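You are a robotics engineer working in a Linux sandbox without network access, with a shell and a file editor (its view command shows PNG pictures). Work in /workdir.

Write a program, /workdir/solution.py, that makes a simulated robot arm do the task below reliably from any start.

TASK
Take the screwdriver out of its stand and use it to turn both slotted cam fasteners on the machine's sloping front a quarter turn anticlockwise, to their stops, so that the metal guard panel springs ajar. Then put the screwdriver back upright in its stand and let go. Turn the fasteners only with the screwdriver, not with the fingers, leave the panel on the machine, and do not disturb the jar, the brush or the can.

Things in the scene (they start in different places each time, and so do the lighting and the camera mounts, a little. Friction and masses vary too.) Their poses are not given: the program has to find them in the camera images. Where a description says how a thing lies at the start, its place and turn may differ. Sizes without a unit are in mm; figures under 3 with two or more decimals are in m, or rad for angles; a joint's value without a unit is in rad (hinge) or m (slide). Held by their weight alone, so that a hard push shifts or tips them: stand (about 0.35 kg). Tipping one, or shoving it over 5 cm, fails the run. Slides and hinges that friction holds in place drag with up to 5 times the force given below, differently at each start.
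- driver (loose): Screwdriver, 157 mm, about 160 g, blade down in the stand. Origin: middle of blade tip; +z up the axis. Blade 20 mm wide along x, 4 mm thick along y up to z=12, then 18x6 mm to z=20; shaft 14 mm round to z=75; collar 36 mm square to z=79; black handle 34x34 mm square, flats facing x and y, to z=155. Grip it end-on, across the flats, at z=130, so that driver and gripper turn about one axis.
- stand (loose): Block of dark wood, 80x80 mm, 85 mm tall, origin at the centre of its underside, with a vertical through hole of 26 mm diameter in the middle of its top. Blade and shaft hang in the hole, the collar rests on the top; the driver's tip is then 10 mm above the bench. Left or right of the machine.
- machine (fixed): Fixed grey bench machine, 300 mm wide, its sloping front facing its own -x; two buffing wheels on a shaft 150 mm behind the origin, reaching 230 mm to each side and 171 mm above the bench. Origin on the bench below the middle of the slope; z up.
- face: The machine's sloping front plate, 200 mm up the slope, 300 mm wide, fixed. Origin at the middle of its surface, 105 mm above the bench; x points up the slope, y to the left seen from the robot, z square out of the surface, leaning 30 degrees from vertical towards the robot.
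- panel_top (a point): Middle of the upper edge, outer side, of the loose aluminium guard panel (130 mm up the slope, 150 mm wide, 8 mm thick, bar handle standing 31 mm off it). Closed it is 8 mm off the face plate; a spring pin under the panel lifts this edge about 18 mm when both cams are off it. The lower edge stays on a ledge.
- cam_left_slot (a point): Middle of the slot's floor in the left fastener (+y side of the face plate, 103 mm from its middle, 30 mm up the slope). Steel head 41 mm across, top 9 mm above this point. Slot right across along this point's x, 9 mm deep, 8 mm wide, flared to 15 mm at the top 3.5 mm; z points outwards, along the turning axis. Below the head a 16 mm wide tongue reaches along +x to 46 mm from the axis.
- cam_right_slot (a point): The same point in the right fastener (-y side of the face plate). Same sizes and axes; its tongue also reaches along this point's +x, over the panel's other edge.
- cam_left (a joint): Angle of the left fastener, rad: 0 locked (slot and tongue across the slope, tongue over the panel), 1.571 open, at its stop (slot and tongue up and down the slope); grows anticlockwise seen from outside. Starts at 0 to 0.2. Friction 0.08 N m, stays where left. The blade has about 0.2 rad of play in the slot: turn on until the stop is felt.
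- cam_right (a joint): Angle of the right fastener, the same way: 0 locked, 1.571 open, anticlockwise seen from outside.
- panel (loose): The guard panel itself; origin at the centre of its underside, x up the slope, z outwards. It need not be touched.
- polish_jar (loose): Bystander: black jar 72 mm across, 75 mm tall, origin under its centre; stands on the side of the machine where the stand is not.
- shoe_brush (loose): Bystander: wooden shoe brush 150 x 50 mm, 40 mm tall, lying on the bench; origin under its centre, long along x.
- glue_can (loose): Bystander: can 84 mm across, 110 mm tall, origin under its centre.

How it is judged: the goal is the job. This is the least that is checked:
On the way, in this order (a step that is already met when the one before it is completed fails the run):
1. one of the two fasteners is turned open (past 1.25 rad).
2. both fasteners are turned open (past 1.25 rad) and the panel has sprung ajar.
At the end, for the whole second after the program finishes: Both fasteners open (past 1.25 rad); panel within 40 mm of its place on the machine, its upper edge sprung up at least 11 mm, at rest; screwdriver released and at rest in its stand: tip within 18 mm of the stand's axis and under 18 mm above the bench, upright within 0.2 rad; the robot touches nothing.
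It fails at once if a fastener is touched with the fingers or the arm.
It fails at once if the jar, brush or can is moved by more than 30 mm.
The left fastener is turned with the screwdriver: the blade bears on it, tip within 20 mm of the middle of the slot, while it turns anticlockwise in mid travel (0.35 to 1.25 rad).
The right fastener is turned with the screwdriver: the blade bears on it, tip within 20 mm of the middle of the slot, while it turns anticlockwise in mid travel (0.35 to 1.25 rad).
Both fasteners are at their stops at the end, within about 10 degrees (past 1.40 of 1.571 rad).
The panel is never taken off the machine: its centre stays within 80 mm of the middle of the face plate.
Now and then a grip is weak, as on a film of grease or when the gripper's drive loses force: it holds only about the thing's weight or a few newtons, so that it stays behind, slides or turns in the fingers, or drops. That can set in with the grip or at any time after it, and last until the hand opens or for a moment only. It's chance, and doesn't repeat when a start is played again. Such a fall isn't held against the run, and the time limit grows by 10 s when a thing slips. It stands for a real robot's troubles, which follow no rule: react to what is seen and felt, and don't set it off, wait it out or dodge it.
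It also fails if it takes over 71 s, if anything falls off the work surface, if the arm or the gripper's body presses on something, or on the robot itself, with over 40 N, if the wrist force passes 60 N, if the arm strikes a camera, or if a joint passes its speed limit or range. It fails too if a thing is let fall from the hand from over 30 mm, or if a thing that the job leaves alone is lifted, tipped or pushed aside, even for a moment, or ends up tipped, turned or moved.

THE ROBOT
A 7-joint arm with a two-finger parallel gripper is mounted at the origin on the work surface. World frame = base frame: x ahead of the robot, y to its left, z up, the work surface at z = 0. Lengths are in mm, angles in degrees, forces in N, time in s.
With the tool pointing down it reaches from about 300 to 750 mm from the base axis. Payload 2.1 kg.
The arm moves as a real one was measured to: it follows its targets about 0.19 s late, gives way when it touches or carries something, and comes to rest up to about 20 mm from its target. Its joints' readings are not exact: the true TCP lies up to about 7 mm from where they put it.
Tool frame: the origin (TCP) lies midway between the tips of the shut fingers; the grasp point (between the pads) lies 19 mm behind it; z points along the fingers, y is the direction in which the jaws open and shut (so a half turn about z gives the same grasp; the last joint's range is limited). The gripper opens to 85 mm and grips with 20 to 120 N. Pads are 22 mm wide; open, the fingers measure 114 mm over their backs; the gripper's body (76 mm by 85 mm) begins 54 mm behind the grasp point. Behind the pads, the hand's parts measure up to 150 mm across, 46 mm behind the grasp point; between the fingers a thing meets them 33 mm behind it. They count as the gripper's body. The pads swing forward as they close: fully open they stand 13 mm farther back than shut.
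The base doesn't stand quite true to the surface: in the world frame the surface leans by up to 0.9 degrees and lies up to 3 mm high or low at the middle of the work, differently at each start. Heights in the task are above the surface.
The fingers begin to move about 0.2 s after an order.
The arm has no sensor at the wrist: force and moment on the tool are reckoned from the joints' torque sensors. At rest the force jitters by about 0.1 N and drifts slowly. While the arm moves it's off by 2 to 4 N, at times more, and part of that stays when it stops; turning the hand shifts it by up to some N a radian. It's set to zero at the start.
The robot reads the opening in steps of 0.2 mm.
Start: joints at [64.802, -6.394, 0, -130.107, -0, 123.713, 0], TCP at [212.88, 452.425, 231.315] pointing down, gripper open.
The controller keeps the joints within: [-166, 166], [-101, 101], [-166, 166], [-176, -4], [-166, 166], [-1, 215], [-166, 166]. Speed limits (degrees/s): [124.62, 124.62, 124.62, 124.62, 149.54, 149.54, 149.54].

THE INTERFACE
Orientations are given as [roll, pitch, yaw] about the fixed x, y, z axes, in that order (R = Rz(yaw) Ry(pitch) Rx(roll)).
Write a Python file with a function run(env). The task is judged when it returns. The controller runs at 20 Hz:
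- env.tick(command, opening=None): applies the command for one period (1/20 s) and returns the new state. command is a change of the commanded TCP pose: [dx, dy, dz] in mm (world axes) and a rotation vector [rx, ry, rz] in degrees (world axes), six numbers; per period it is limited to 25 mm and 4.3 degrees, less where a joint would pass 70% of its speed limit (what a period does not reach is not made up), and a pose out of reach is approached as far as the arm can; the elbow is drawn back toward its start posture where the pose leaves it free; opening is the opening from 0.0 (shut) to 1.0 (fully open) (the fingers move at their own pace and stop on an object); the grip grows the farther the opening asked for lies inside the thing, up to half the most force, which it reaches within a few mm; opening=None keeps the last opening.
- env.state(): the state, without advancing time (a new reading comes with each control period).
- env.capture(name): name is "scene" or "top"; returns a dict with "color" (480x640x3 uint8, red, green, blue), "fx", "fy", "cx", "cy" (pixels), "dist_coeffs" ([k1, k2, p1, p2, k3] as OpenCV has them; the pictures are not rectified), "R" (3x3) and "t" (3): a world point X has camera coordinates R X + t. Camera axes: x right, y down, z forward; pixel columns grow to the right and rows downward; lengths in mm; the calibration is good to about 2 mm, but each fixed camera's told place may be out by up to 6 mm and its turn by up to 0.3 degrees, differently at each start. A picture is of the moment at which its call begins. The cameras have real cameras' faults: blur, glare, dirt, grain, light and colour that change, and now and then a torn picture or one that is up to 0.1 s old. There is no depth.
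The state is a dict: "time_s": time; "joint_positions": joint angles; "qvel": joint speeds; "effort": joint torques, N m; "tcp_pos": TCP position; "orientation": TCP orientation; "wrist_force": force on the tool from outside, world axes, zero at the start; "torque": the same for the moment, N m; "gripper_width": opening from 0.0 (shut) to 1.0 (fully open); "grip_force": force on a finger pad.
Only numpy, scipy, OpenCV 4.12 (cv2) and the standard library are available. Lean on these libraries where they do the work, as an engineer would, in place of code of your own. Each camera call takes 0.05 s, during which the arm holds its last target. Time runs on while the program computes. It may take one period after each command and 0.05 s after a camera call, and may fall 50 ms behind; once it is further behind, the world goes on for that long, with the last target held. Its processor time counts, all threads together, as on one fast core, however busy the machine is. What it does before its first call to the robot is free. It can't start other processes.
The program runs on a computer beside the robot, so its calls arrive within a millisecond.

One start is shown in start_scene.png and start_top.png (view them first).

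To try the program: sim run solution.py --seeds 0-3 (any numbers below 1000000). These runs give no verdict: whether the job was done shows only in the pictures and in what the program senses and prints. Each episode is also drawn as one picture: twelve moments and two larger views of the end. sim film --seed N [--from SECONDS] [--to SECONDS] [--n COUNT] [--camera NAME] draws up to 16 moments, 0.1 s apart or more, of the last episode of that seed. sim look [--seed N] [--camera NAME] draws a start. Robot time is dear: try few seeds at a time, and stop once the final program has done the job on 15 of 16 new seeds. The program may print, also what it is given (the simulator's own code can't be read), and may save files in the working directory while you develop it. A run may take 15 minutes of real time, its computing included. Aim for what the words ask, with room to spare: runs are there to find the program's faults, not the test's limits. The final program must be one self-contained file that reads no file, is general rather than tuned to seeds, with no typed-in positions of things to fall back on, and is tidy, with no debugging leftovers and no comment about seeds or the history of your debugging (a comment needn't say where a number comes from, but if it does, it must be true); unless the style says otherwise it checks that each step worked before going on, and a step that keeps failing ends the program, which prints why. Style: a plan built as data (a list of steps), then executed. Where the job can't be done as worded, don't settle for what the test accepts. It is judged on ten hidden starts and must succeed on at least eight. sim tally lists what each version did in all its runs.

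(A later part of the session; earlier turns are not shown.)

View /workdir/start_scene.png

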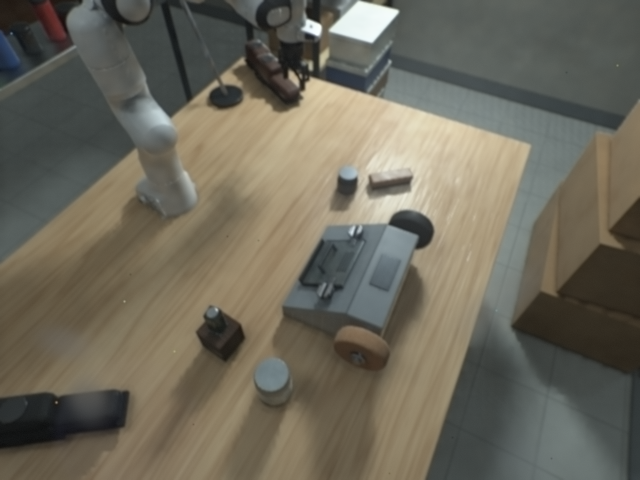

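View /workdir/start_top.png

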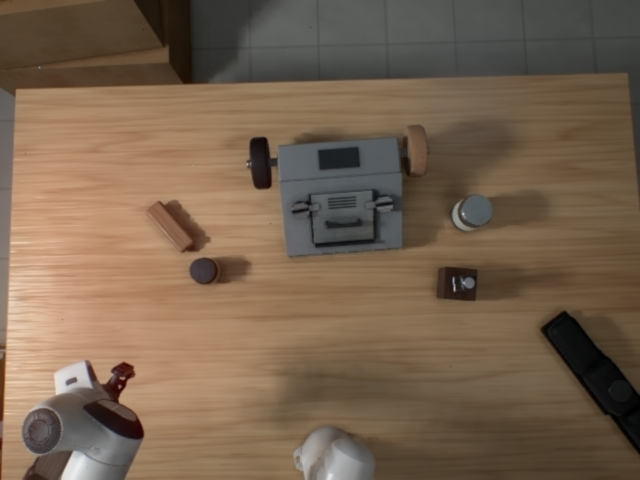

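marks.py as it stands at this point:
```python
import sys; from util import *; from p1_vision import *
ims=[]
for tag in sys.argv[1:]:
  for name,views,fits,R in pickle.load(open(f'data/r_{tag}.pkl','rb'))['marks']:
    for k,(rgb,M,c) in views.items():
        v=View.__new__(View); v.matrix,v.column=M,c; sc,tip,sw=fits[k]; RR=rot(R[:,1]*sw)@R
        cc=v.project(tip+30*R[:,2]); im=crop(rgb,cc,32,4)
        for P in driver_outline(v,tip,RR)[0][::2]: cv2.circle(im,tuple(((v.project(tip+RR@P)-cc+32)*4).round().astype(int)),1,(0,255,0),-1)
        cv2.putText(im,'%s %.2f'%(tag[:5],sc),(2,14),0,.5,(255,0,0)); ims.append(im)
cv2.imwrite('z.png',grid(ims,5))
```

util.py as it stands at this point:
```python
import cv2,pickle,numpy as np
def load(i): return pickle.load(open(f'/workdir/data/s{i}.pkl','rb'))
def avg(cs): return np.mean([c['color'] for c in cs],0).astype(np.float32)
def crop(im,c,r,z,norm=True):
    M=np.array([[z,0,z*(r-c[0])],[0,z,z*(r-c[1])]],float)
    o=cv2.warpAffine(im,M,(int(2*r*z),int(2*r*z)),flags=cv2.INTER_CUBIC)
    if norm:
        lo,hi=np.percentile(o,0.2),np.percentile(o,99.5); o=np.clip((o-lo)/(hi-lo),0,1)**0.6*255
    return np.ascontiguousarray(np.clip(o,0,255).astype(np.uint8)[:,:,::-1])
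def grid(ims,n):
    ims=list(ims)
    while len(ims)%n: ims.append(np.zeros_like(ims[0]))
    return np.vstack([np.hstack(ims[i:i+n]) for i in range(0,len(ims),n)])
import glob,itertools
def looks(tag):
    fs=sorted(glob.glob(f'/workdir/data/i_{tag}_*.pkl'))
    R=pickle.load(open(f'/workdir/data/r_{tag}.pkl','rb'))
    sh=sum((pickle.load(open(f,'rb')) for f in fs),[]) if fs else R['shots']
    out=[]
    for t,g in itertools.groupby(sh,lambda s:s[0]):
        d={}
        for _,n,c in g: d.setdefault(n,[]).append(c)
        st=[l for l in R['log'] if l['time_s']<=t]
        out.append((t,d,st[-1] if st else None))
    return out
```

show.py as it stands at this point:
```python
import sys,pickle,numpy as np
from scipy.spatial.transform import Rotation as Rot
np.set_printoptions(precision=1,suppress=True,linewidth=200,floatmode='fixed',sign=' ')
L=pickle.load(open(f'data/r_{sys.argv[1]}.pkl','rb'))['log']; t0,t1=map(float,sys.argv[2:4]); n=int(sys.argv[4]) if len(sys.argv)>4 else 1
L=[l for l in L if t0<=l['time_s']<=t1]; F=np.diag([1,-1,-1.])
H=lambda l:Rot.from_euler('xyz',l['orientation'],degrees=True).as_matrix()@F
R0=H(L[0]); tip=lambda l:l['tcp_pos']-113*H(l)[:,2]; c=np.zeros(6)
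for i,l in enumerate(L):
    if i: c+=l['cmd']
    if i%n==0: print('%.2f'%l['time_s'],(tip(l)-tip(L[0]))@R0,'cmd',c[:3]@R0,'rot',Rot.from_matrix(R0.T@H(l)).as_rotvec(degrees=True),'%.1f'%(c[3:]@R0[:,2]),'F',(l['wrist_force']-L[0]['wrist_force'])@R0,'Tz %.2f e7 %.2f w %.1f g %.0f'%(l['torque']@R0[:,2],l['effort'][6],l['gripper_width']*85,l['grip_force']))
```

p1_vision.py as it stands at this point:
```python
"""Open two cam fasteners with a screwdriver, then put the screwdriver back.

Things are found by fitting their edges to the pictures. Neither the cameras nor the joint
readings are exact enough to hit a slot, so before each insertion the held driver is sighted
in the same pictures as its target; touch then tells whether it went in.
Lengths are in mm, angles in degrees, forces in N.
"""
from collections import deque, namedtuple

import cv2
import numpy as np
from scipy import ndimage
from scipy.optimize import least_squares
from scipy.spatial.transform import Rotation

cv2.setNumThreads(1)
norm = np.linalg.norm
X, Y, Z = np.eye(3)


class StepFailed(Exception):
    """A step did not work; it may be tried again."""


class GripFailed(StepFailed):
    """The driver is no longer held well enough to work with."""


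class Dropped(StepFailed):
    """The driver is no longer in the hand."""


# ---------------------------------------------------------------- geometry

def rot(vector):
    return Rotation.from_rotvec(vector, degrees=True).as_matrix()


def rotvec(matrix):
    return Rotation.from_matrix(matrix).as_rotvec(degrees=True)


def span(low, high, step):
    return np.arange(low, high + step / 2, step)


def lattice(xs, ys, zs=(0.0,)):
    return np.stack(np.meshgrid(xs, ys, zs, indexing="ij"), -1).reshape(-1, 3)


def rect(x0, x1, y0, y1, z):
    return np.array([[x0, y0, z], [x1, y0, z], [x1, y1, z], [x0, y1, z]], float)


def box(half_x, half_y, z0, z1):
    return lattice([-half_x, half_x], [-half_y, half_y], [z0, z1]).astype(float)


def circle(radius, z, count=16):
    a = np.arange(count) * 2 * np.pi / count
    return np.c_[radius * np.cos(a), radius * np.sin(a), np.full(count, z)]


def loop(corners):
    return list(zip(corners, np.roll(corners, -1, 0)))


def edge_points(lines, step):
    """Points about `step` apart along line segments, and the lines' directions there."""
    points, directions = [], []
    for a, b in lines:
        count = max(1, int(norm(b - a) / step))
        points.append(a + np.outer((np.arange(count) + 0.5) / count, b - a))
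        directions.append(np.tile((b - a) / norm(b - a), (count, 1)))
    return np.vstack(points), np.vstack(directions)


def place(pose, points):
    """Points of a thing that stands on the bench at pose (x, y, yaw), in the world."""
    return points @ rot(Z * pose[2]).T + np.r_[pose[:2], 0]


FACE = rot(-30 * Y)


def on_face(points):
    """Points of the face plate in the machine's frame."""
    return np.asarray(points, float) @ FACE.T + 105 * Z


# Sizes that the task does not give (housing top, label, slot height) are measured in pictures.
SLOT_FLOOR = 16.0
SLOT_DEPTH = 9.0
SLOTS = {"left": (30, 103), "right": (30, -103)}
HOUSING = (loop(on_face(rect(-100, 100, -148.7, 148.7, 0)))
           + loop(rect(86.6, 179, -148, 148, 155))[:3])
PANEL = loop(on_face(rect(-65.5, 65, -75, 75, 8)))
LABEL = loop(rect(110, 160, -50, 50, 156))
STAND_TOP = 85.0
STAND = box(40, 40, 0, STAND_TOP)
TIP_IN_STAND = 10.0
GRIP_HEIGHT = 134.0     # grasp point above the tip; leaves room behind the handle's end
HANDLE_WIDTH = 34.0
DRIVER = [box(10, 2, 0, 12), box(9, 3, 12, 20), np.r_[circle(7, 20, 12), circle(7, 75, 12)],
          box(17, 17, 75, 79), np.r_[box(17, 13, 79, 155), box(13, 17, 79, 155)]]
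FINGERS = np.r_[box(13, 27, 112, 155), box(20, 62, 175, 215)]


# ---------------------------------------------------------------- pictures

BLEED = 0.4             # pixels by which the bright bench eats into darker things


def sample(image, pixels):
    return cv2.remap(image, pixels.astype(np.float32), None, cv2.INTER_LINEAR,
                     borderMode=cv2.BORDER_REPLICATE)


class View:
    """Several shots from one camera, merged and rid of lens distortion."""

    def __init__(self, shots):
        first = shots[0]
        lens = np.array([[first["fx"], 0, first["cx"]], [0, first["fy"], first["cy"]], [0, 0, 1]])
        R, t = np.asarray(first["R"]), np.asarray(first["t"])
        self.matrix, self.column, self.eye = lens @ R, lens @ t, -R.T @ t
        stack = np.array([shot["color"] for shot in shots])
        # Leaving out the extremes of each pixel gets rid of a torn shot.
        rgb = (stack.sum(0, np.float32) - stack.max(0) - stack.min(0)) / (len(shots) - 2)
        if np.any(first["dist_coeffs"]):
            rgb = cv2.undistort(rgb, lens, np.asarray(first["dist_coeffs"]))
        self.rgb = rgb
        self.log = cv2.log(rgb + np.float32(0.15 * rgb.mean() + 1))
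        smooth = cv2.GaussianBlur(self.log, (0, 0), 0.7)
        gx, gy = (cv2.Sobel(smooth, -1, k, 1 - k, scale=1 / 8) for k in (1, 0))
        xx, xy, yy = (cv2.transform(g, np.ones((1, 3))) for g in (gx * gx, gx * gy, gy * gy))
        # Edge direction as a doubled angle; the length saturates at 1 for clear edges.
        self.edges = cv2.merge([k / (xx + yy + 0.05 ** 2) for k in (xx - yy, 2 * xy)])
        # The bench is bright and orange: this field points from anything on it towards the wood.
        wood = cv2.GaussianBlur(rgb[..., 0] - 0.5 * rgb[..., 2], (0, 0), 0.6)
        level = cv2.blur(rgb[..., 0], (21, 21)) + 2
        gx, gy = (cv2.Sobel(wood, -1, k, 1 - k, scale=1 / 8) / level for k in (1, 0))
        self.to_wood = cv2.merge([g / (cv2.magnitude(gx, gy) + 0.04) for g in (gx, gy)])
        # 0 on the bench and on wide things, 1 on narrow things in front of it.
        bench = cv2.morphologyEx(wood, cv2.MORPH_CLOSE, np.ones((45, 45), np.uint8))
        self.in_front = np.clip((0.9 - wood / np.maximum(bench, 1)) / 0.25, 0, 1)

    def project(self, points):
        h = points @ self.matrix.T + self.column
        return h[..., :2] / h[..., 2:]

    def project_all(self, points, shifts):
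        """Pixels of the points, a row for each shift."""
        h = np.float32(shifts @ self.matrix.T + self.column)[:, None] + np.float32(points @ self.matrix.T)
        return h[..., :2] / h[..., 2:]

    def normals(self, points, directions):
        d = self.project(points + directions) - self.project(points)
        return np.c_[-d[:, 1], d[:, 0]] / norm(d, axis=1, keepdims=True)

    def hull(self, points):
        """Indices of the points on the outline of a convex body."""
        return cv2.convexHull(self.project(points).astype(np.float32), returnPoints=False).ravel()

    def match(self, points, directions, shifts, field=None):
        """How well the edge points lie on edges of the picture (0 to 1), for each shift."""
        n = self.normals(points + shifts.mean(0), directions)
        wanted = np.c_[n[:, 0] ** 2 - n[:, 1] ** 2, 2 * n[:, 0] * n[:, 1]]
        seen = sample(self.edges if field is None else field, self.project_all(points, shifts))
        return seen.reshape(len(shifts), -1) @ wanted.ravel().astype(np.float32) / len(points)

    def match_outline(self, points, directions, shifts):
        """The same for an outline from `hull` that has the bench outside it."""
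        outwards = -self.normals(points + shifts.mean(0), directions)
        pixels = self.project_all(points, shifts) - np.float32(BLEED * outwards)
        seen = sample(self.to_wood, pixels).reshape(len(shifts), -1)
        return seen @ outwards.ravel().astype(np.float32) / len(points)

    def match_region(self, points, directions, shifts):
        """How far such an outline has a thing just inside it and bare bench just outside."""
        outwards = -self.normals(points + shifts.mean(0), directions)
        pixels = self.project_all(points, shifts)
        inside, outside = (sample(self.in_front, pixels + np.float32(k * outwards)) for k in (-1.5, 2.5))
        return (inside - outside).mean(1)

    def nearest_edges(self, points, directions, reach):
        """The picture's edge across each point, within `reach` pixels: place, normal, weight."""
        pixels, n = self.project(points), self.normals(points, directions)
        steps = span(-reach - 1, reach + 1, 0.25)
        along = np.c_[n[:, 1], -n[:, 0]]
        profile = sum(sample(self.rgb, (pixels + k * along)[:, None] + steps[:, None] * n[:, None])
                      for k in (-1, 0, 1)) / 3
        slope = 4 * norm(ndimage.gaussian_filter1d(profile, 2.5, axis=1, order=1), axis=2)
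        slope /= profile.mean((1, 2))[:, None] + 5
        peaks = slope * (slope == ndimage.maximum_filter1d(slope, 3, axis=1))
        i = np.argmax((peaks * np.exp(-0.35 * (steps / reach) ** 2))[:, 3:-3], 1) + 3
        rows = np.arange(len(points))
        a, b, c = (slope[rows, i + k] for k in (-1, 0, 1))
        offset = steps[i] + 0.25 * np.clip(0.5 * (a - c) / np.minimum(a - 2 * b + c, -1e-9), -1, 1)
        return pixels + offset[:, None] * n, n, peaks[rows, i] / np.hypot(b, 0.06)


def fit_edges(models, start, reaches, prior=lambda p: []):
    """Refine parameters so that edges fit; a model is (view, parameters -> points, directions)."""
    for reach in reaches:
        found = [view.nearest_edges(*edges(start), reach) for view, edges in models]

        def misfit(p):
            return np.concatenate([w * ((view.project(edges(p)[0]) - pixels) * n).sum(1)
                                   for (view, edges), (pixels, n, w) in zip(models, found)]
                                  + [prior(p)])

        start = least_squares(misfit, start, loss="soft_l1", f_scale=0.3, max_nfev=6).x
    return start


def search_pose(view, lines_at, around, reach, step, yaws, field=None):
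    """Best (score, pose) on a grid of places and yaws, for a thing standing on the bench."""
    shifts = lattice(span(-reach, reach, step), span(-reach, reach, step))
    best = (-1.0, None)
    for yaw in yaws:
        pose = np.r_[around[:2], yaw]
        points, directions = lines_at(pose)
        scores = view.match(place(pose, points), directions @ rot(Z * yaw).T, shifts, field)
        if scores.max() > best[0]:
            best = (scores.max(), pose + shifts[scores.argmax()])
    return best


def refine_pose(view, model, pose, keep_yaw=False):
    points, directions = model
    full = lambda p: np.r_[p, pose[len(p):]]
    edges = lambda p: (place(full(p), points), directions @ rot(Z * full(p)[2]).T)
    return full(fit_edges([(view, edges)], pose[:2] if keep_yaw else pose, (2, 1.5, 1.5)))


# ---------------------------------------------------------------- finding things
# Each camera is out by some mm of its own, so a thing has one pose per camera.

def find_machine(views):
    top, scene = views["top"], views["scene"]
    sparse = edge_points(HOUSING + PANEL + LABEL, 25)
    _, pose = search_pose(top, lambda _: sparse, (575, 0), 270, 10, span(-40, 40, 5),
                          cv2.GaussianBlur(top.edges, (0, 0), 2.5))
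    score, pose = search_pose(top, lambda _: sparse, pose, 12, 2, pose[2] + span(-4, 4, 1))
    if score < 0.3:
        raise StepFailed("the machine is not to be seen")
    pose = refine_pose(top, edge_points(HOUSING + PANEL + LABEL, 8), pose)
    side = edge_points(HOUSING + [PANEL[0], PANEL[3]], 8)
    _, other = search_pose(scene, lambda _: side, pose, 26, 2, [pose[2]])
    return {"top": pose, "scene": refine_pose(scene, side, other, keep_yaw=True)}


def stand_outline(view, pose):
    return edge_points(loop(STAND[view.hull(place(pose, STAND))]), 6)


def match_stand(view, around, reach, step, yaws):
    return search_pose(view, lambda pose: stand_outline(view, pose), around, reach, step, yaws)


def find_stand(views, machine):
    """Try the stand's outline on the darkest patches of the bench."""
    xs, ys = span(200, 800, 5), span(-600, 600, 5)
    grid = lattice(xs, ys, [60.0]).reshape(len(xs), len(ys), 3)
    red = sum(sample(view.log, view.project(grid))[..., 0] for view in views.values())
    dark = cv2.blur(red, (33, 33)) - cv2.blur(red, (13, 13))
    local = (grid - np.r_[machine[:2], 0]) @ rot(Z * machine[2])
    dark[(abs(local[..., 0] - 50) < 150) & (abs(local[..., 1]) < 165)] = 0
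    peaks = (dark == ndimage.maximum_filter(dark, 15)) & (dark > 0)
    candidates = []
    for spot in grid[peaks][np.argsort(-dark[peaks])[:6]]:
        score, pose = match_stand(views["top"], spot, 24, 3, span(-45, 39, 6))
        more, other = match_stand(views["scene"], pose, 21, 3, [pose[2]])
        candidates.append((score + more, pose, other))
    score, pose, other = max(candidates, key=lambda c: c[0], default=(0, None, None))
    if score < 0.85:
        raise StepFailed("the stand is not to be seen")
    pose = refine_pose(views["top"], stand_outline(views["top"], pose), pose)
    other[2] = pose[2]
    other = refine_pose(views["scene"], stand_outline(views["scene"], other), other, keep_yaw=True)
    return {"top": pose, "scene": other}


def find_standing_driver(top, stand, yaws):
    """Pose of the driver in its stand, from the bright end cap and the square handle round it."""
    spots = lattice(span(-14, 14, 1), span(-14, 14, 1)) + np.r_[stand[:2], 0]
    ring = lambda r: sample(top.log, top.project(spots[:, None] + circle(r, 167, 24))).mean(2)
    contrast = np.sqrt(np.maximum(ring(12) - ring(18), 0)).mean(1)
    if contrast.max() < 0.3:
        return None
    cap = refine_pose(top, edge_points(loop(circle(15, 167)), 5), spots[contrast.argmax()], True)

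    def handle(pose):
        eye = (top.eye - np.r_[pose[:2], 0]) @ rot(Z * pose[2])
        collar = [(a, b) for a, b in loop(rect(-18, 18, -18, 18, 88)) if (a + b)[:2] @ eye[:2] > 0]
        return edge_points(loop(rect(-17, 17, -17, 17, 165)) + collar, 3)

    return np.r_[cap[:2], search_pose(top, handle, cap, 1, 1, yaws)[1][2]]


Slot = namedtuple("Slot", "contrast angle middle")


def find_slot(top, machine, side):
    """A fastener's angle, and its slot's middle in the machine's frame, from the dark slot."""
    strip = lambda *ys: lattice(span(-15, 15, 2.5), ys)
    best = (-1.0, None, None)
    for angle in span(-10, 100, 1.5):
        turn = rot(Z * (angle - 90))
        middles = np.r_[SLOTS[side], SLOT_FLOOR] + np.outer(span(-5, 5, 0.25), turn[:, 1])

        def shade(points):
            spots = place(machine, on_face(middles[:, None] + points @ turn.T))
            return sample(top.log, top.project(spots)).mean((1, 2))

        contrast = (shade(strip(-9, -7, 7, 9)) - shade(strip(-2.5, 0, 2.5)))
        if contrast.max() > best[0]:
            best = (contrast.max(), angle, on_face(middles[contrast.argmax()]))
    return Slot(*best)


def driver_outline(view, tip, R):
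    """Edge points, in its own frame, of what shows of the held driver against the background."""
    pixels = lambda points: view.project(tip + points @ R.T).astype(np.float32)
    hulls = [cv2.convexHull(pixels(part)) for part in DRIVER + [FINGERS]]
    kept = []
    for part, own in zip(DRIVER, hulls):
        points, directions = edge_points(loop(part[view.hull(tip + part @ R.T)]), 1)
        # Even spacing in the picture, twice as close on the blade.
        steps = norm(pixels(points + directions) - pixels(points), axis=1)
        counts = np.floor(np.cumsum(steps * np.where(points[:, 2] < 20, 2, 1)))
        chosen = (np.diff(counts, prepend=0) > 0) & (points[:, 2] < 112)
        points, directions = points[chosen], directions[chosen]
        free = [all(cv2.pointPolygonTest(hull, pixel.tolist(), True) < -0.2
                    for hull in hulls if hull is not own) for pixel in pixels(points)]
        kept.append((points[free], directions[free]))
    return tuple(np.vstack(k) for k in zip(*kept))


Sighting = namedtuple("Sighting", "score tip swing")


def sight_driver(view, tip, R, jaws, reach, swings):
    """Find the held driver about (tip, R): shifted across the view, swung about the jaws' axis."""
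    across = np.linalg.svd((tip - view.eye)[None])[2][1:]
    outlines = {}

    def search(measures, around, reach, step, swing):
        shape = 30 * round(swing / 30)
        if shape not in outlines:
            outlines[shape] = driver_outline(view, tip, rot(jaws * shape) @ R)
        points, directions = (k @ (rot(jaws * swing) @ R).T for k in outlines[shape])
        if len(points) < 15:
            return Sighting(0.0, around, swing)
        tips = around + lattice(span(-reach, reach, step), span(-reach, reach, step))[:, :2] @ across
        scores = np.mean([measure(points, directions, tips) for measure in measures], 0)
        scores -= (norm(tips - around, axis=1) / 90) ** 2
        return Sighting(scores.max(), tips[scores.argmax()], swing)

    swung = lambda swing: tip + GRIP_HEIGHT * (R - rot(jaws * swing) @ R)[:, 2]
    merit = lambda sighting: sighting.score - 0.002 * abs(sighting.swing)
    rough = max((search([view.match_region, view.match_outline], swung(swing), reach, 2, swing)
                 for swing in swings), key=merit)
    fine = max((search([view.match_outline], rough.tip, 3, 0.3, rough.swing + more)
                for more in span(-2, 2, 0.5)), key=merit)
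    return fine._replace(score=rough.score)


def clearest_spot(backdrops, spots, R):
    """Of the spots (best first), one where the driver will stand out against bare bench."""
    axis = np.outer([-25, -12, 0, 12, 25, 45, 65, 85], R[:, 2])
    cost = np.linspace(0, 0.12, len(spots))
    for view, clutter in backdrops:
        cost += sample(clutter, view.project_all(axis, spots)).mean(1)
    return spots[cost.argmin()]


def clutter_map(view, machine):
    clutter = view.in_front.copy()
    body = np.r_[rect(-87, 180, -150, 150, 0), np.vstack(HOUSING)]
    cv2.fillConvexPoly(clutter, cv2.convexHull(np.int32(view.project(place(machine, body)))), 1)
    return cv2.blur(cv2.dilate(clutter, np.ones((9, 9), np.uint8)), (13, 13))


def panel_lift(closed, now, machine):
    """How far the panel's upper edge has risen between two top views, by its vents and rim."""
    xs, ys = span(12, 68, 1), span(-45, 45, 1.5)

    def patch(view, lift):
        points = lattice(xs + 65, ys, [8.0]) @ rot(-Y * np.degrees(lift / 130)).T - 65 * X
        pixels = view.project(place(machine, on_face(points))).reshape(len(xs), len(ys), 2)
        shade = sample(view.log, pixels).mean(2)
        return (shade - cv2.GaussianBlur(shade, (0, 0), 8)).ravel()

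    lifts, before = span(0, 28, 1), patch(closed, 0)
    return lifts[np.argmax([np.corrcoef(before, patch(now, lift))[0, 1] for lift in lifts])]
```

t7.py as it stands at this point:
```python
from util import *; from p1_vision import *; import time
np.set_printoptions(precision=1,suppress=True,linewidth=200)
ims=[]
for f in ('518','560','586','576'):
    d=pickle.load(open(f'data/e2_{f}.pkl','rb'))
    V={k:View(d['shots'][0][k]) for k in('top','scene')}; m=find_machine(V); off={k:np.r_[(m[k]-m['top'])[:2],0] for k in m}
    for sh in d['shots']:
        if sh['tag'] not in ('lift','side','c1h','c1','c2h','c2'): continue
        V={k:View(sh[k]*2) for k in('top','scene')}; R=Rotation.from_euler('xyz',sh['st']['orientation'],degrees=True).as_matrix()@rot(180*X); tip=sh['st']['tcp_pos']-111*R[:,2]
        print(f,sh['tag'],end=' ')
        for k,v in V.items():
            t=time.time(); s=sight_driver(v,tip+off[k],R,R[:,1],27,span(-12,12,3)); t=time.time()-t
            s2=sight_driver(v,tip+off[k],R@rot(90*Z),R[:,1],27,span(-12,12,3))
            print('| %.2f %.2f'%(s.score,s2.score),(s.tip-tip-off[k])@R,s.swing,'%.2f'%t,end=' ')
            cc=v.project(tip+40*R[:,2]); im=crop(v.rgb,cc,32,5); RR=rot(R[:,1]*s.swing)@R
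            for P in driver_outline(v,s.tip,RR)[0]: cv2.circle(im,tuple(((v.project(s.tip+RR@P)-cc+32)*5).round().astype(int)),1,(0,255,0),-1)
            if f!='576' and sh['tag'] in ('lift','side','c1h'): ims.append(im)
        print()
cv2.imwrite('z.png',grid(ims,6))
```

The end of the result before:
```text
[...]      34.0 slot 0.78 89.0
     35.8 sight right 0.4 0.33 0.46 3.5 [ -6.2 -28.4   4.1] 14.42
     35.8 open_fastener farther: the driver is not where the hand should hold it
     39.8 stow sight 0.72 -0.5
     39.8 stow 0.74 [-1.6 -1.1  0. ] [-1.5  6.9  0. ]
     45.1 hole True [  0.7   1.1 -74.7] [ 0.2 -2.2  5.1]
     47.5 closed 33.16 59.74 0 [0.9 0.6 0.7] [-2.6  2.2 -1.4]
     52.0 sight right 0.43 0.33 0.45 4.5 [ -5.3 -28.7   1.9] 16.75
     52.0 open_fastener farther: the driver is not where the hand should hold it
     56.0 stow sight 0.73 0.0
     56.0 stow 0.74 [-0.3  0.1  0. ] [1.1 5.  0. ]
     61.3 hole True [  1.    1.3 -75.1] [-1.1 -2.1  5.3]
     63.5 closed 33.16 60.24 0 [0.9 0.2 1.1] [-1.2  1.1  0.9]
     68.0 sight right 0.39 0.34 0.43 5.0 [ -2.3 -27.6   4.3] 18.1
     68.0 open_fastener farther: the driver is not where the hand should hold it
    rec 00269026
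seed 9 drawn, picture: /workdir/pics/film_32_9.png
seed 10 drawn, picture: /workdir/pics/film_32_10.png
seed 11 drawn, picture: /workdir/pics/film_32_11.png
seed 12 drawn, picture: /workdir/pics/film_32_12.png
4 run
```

```bash
cd /workdir; python3 marks.py 00269026 01883921 02139452 01765308
```

View /workdir/z.png

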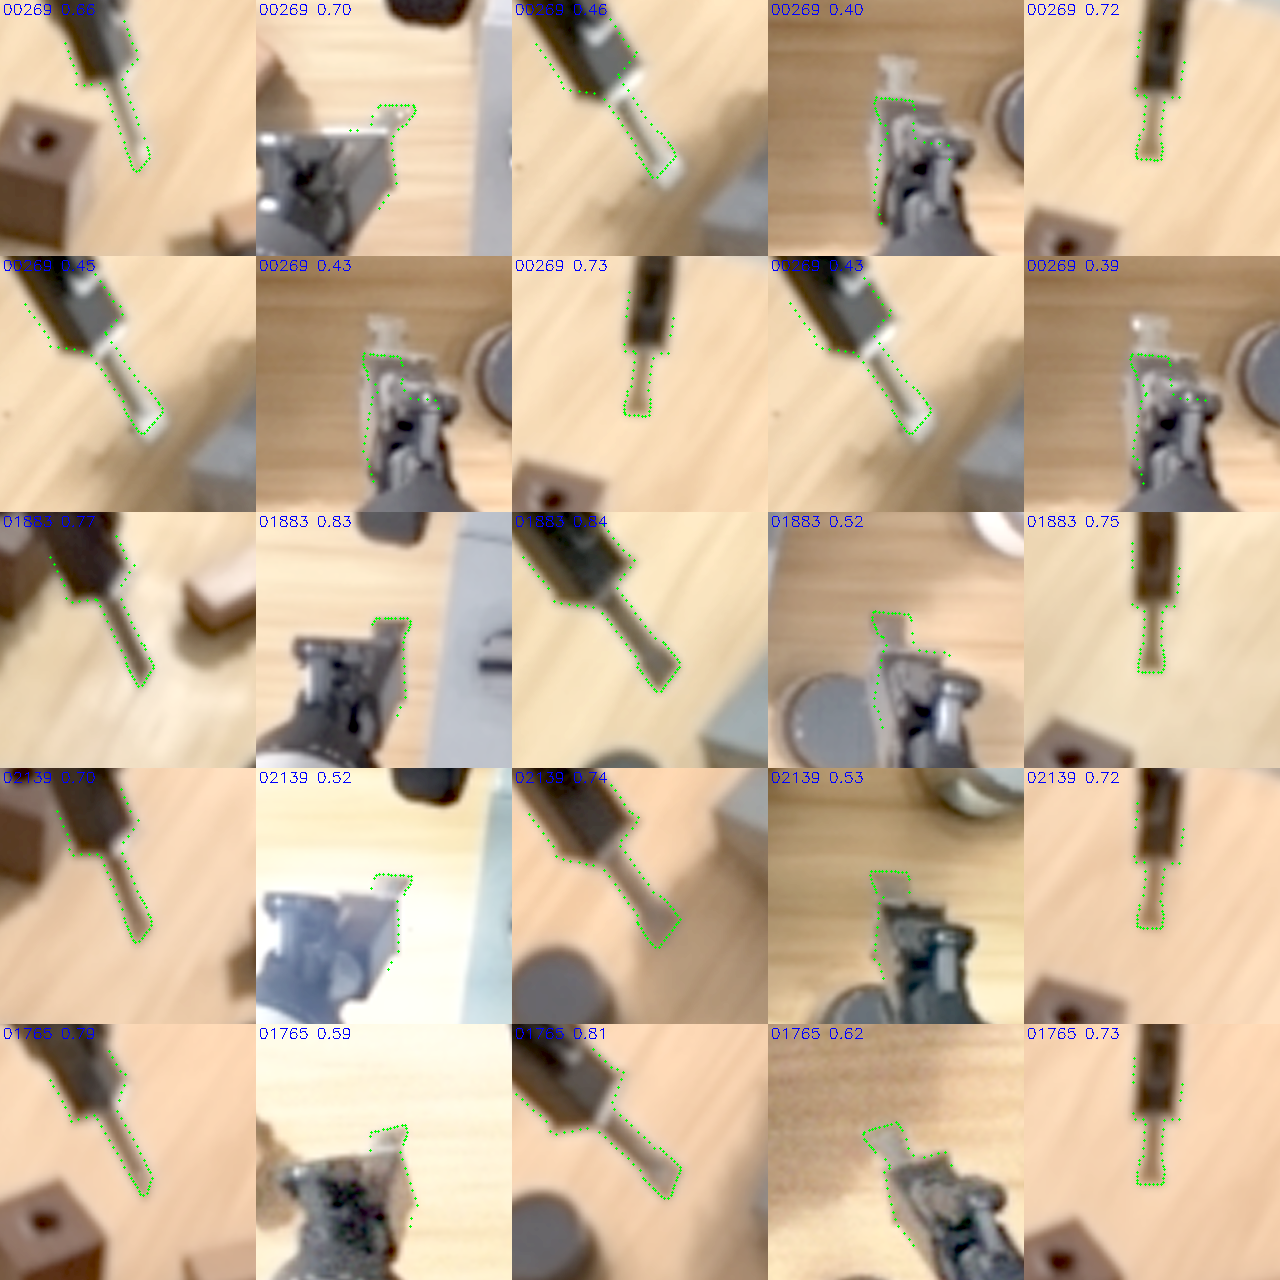

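```bash
cd /workdir; python3 - <<'E'
s=open('p1_vision.py').read()
a=s.index("        # The bench is bright and orange");b=s.index("    def project(self")
s=s[:a]+'''        # The bench is bright and orange; a narrow thing in front of it is darker or else greyer.
        soft = cv2.GaussianBlur(rgb, (0, 0), 0.6)
        shares = []
        for cue in (soft[..., 0] - 0.4 * soft[..., 2], soft[..., 0] - 0.85 * soft[..., 2]):
            bench = cv2.morphologyEx(cv2.blur(cue, (3, 3)), cv2.MORPH_CLOSE, np.ones((45, 45), np.uint8))
            shares.append(cue / np.maximum(bench, 1))
        wood = np.minimum(shares[0], 0.35 + 0.7 * shares[1])
        self.in_front = np.clip((0.9 - wood) / 0.25, 0, 1)
        gx, gy = (cv2.Sobel(wood, -1, k, 1 - k, scale=1 / 8) for k in (1, 0))
        self.to_wood = cv2.merge([g / (cv2.magnitude(gx, gy) + 0.05) for g in (gx, gy)])

'''+s[b:]
open('p1_vision.py','w').write(s)
E
cat > t12.py <<'E'
from util import *; from p1_vision import *
np.set_printoptions(precision=1,suppress=True,linewidth=200)
ims=[]
for tag in '00269026 01883921 02139452 01765308 00038152 01272902 02873736 00913293 01257073 00600986'.split():
    L=looks(tag); V={k:View(L[0][1][k]) for k in L[0][1]}; m=find_machine(V); off={k:np.r_[(m[k]-m['top'])[:2],0] for k in m}
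    for t,d,st in L[1:]:
        if len(d)!=2: continue
        R=Rotation.from_euler('xyz',st['orientation'],degrees=True).as_matrix()@rot(180*X); tip=st['tcp_pos']-113*R[:,2]
        print(tag,end=' ')
        for k in ('top','scene'):
            v=View(d[k]); s=sight_driver(v,tip+off[k],R,R[:,1],28,span(-12,12,4) if k=='top' else [s.swing])
            print('| %.2f %.2f'%(s.score,sight_driver(v,tip+off[k],R@rot(90*Z),R[:,1],28,[s.swing]).score),(s.tip-tip-off[k])@R,s.swing,end=' ')
            cc=v.project(tip+30*R[:,2]); im=crop(np.dstack([v.in_front*255]*3),cc,32,2.5,False); RR=rot(R[:,1]*s.swing)@R
            for P in driver_outline(v,s.tip,RR)[0][::2]: cv2.circle(im,tuple(((v.project(s.tip+RR@P)-cc+32)*2.5).round().astype(int)),1,(0,0,255),-1)
            ims.append(im)
        print()
cv2.imwrite('z.png',grid(ims,8))
ims=[]
for i in list(range(12))+['00269026']:
    d=load(i) if type(i)==int else looks(i)[0][1]
    V={k:View(d[k]) for k in('top','scene')}; m=find_machine(V); s=find_stand(V,m['top'])['top']; dr=find_standing_driver(V['top'],s,s[2]+span(-30,30,1.5))
    a,b=np.meshgrid(np.arange(50,-50,-.25),np.arange(50,-50,-.25),indexing='ij')
    im=sample(V['top'].rgb,V['top'].project(place(dr,np.dstack([a,b,0*a+165])))); lo,hi=np.percentile(im[120:280,120:280],[1,70])
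    im=np.ascontiguousarray((np.clip((im-lo)/(hi-lo)*.6,0,1)**.7*255).astype(np.uint8)[...,::-1])
    for x in(132,268):
        for y in (132,268): cv2.circle(im,(x,y),2,(0,255,0),-1)
    cv2.putText(im,'%s %.0f'%(i,dr[2]),(2,20),0,.7,(255,0,0)); ims.append(im)
cv2.imwrite('z2.png',grid(ims,5))
E
python3 t12.py; python3 show.py 00269026 4.8 11.5 3
```

View /workdir/z.png

View /workdir/z2.png

```text
00269026 | 0.68 0.50 [-2.5 -6.5  3.2] -0.5 | 0.67 0.62 [ 2.2 -3.3  2.1] -1.5 
00269026 | 0.46 0.42 [-11.4  -5.2   2.5] 2.5 | 0.57 0.61 [-9.9  0.3  3. ] 0.5 
00269026 | 0.43 0.39 [-6.3 -5.5  3.3] 2.0 | 0.59 0.62 [-5.7  0.1  0.8] 0.0 
00269026 | 0.38 0.42 [-11.3  -5.2   2.5] 6.0 | 0.52 0.56 [-10.2  -2.2   0.9] 4.0 
01883921 | 0.82 0.45 [-1.8 -6.2  2.6] 1.0 | 0.76 0.72 [-3.5 -6.7  8.6] 0.0 
01883921 | 0.51 0.44 [-4.8 -2.4  0.2] -2.0 | 0.79 0.77 [-2.5 -2.1  8.1] 0.0 
02139452 | 0.54 0.39 [  9.9 -10.    1.6] -1.5 | 0.70 0.68 [ 12.3 -12.3   1.9] 0.0 
02139452 | 0.50 0.44 [ 3.7 -2.3  1.6] 0.0 | 0.75 0.70 [ 7.1 -4.1  0.7] 0.0 
01765308 | 0.60 0.44 [-0.5  0.3 -0. ] 0.0 | 0.80 0.71 [-0.6  0.1  0.9] 0.0 
01765308 | 0.62 0.53 [-3.6  6.4 -4.2] -0.5 | 0.81 0.75 [-1.9  5.6 -3.7] 0.0 
00038152 | 0.80 0.43 [-0.7 -4.2  1.5] 0.5 | 0.80 0.72 [-3.3 -2.6  5.9] 0.0 
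00038152 | 0.79 0.44 [ 0.8 -2.9  0.7] 0.5 | 0.81 0.72 [-3.  -2.3  5.2] 0.0 
00038152 | 0.56 0.50 [ 0.4 -0.8  0.4] 1.0 | 0.83 0.76 [-2.1 -2.8  3.5] 0.0 
01272902 | 0.62 0.51 [-1.   0.8 -0.5] -1.0 | 0.81 0.75 [-4.   4.8 -3.2] 1.0 
01272902 | 0.82 0.41 [-4.8  1.9  0.3] 1.5 | 0.81 0.75 [-2.5 -0.2 -1.4] 0.0 
02873736 | 0.81 0.51 [ 6.6 -7.   1.5] 0.0 | 0.81 0.72 [  4.9 -11.8   3.8] 0.0 
02873736 | 0.76 0.57 [ 4.3 -3.   2. ] 0.0 | 0.84 0.79 [ 2.3 -5.6  3.8] 0.0 
00913293 | 0.78 0.43 [ 7.9 -5.1 -0.1] -0.5 | 0.68 0.56 [  4.4 -11.6   5.2] 0.0 
00913293 | 0.72 0.54 [6.1 1.  0.5] -1.5 | 0.83 0.78 [ 6.3 -3.1  2. ] -0.5 
01257073 | 0.64 0.48 [-6.7 -6.5  3.8] 2.0 | 0.82 0.74 [-3.  -5.9  8.3] 1.0 
01257073 | 0.78 0.46 [-5.6 -9.8  5.7] 2.0 | 0.79 0.74 [-3.  -8.9  9.2] 0.0 
00600986 | 0.56 0.54 [-1.6 -2.3  1.1] 1.0 | 0.79 0.75 [-1.   1.1 -3.1] 0.0 
00600986 | 0.79 0.41 [ 2.8 -3.5  0.6] 1.5 | 0.81 0.74 [ 0.  -3.2 -2.6] 0.0 
4.83 [ 0.0  0.0  0.0] cmd [ 0.0  0.0  0.0] rot [ 0.0  0.0  0.0] 0.0 F [ 0.0  0.0  0.0] Tz 0.67 e7 0.31 w 85.1 g 0
4.98 [-0.4 -0.1 -0.2] cmd [ 0.0  0.0  0.0] rot [ 0.0  0.1  0.0] 0.0 F [ 0.0  0.0  0.0] Tz 0.68 e7 0.25 w 85.1 g 0
5.13 [-0.6  0.1 -0.2] cmd [ 0.0  0.0  0.0] rot [ 0.0  0.1 -0.0] -0.0 F [ 0.0 -0.0  0.1] Tz 0.68 e7 0.26 w 65.9 g 0
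5.28 [-0.8  0.2 -0.2] cmd [ 0.0  0.0  0.0] rot [ 0.1  0.1 -0.0] -0.0 F [-0.0 -0.0  0.3] Tz 0.69 e7 0.41 w 43.8 g 0
5.43 [-0.8  0.5  1.2] cmd [ 0.0  0.0  0.0] rot [ 0.2  0.1 -0.0] -0.0 F [ 0.2 -0.6 -0.5] Tz 0.64 e7 0.21 w 35.9 g 54
5.58 [-1.7 -0.4  0.4] cmd [ 0.0  0.0  0.0] rot [ 0.1  0.2 -0.0] -0.0 F [ 0.5 -0.7  0.3] Tz 0.56 e7 0.20 w 35.9 g 55
5.73 [-1.8 -0.4  0.3] cmd [ 0.0  0.0  0.0] rot [ 0.1  0.2 -0.0] -0.0 F [ 0.5 -0.7  0.7] Tz 0.56 e7 0.15 w 35.9 g 55
5.88 [-1.8 -0.3  0.3] cmd [ 0.0  0.0  0.0] rot [ 0.1  0.3 -0.0] -0.0 F [ 0.6 -0.9  0.7] Tz 0.55 e7 0.10 w 35.9 g 55
6.03 [-2.0 -0.4  0.3] cmd [ 0.0  0.0  0.0] rot [ 0.1  0.3 -0.0] -0.0 F [ 0.6 -0.4  0.6] Tz 0.55 e7 0.16 w 49.2 g 0
6.18 [-2.3 -0.2  0.2] cmd [ 0.0  0.0  0.0] rot [ 0.2  0.3 -0.0] -0.0 F [ 0.7 -0.3  0.8] Tz 0.53 e7 0.13 w 67.7 g 0
6.33 [-2.5 -0.1  0.2] cmd [ 0.0  0.0  0.0] rot [ 0.2  0.3 -0.0] -0.0 F [ 0.9 -0.6  0.6] Tz 0.49 e7 0.15 w 67.9 g 0
6.48 [-2.0 -0.4  0.2] cmd [ 2.2 -0.3  0.3] rot [ 0.1  0.3  0.1] -1.2 F [ 1.1 -0.5  0.7] Tz 0.49 e7 0.39 w 67.9 g 0
6.63 [-1.6 -0.7  0.2] cmd [ 2.9 -0.1  1.9] rot [ 0.1  0.3 -0.3] -5.9 F [ 1.1 -0.9  0.9] Tz 0.46 e7 1.07 w 67.9 g 0
6.78 [-0.8 -1.1  0.4] cmd [ 3.2  0.1  4.0] rot [ 0.0  0.1 -3.7] -10.7 F [ 1.3 -0.9  2.2] Tz 0.43 e7 0.87 w 67.9 g 0
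6.93 [ 0.3 -1.1  1.6] cmd [ 3.3  0.3  5.3] rot [ 0.1 -0.1 -8.0] -12.7 F [ 2.2 -0.4  2.4] Tz 0.31 e7 0.64 w 67.9 g 0
7.08 [ 1.2 -0.7  3.1] cmd [ 3.3  0.4  5.9] rot [  0.1  -0.2 -10.4] -13.1 F [ 2.7  0.6  2.5] Tz 0.34 e7 0.72 w 67.9 g 0
7.23 [ 1.7 -0.5  3.8] cmd [ 3.4  0.4  5.6] rot [  0.2  -0.3 -11.2] -12.9 F [ 2.5  0.1  2.4] Tz 0.35 e7 0.70 w 67.9 g 0
7.38 [ 1.7 -0.5  3.8] cmd [ 3.4  0.4  5.6] rot [  0.2  -0.3 -11.4] -12.9 F [ 2.4  0.0  2.5] Tz 0.35 e7 0.87 w 55.0 g 0
7.53 [ 2.2  0.2  5.1] cmd [ 3.4  0.4  5.6] rot [  0.3  -0.4 -11.4] -12.9 F [ 2.2 -0.3  1.7] Tz 0.35 e7 0.83 w 40.6 g 57
7.68 [ 2.2  0.2  5.2] cmd [ 3.4  0.4  5.6] rot [  0.3  -0.4 -11.4] -12.9 F [ 2.4 -0.6  0.9] Tz 0.33 e7 0.76 w 40.6 g 56
7.83 [ 2.3  0.2  5.2] cmd [ 3.4  0.4  5.6] rot [  0.3  -0.4 -11.4] -12.9 F [ 2.3 -0.6  1.0] Tz 0.32 e7 0.77 w 40.6 g 56
7.98 [ 2.4  0.1  5.2] cmd [ 3.4  0.4  5.6] rot [  0.3  -0.4 -11.4] -12.9 F [ 2.4 -0.6  1.1] Tz 0.31 e7 0.74 w 40.6 g 56
8.13 [ 2.4  0.1  5.2] cmd [ 3.4  0.4  5.6] rot [  0.3  -0.4 -11.4] -12.9 F [ 2.4 -0.5  1.2] Tz 0.30 e7 0.83 w 40.6 g 56
8.28 [ 2.6 -0.0  5.2] cmd [ 3.4  0.4  5.6] rot [  0.3  -0.5 -11.4] -12.9 F [ 2.7 -0.4  3.3] Tz 0.28 e7 0.65 w 46.6 g 0
8.43 [ 2.3  0.2  5.2] cmd [ 3.4  0.4  5.6] rot [  0.3  -0.5 -11.4] -12.9 F [ 2.4 -0.9  2.9] Tz 0.28 e7 0.69 w 67.3 g 0
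8.58 [ 2.1  0.3  5.2] cmd [ 3.4  0.4  5.6] rot [  0.3  -0.5 -11.4] -12.9 F [ 2.4 -0.6  2.5] Tz 0.29 e7 0.73 w 67.9 g 0
8.73 [ 2.1  0.3  5.2] cmd [ 3.0 -0.1  4.7] rot [  0.3  -0.5 -11.4] -12.0 F [ 2.4 -0.5  2.6] Tz 0.31 e7 0.57 w 67.9 g 0
8.88 [ 2.1  0.0  5.1] cmd [ 2.7 -0.4  4.1] rot [  0.2  -0.6 -11.1] -7.7 F [ 2.0 -0.8  2.7] Tz 0.36 e7 -0.19 w 67.9 g 0
9.03 [ 0.6 -0.4  4.8] cmd [ 3.1 -0.5  3.8] rot [-0.0 -0.5 -8.0] 0.9 F [ 1.4 -0.2  3.2] Tz 0.42 e7 -0.23 w 67.9 g 0
9.18 [ 0.1 -0.6  4.7] cmd [ 3.4 -0.6  3.7] rot [-0.0 -0.4 -0.9] 8.0 F [ 2.3 -1.1  4.6] Tz 0.19 e7 -0.32 w 67.9 g 0
9.33 [ 0.9 -1.4  4.6] cmd [ 3.4 -0.3  3.4] rot [-0.0 -0.3  6.0] 11.7 F [ 2.1 -2.0  4.3] Tz 0.18 e7 -0.26 w 67.9 g 0
9.48 [ 1.0 -2.0  4.5] cmd [ 3.4  0.3  3.0] rot [-0.1 -0.2 10.2] 12.4 F [ 1.7 -3.1  3.3] Tz 0.22 e7 -0.08 w 67.9 g 0
9.63 [ 0.0 -2.1  4.4] cmd [ 3.4  0.1  3.1] rot [-0.2 -0.2 11.6] 12.3 F [ 1.8 -3.0  3.6] Tz 0.17 e7 -0.31 w 67.9 g 0
9.78 [-0.2 -2.0  4.4] cmd [ 3.4  0.1  3.1] rot [-0.2 -0.3 12.0] 12.3 F [ 1.5 -3.0  3.5] Tz 0.24 e7 -0.13 w 62.2 g 0
9.93 [-0.0 -2.0  4.5] cmd [ 3.4  0.1  3.1] rot [-0.2 -0.3 12.1] 12.3 F [ 0.1 -5.9 15.8] Tz 0.19 e7 -0.08 w 40.4 g 47
10.08 [ 0.0 -2.1  5.1] cmd [ 3.4  0.1  3.1] rot [-0.3 -0.3 12.1] 12.3 F [ 0.9 -2.4  1.5] Tz 0.37 e7 -0.01 w 39.9 g 55
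10.23 [-0.1 -2.3  5.0] cmd [ 3.4  0.1  3.1] rot [-0.3 -0.2 12.1] 12.3 F [ 1.0 -2.2  2.5] Tz 0.35 e7 -0.12 w 39.9 g 55
10.38 [-0.1 -2.3  5.0] cmd [ 3.4  0.1  3.1] rot [-0.3 -0.2 12.1] 12.3 F [ 1.0 -2.2  2.5] Tz 0.33 e7 -0.15 w 39.9 g 55
10.53 [-0.0 -2.3  5.0] cmd [ 3.4  0.1  3.1] rot [-0.3 -0.2 12.1] 12.3 F [ 1.0 -2.2  2.5] Tz 0.34 e7 -0.09 w 39.9 g 55
10.68 [-0.1 -2.3  5.0] cmd [ 3.4  0.1  3.1] rot [-0.3 -0.2 12.1] 12.3 F [ 1.0 -2.2  2.5] Tz 0.34 e7 -0.13 w 39.9 g 55
10.83 [-0.1 -2.3  5.0] cmd [ 3.4  0.1  3.1] rot [-0.3 -0.2 12.1] 12.3 F [ 1.1 -2.4  3.1] Tz 0.34 e7 -0.26 w 60.5 g 0
10.98 [-0.1 -2.3  4.9] cmd [ 3.4  0.1  3.1] rot [-0.3 -0.2 12.1] 12.3 F [ 0.8 -2.9  3.0] Tz 0.37 e7 -0.05 w 67.9 g 0
11.13 [-0.1 -2.3  4.9] cmd [ 4.6  1.1  2.1] rot [-0.3 -0.2 12.1] 11.1 F [ 0.7 -2.8  2.8] Tz 0.39 e7 -0.02 w 67.9 g 0
11.28 [-0.1 -2.3  4.9] cmd [ 4.7  1.2  2.0] rot [-0.3 -0.2 12.1] 8.2 F [ 0.6 -3.0  2.8] Tz 0.38 e7 0.88 w 67.9 g 0
11.43 [ 0.4 -2.7  4.9] cmd [ 5.0  1.7  1.6] rot [-0.3 -0.2 10.0] 0.2 F [ 1.1 -3.1  3.3] Tz 0.30 e7 0.92 w 67.9 g 0
```

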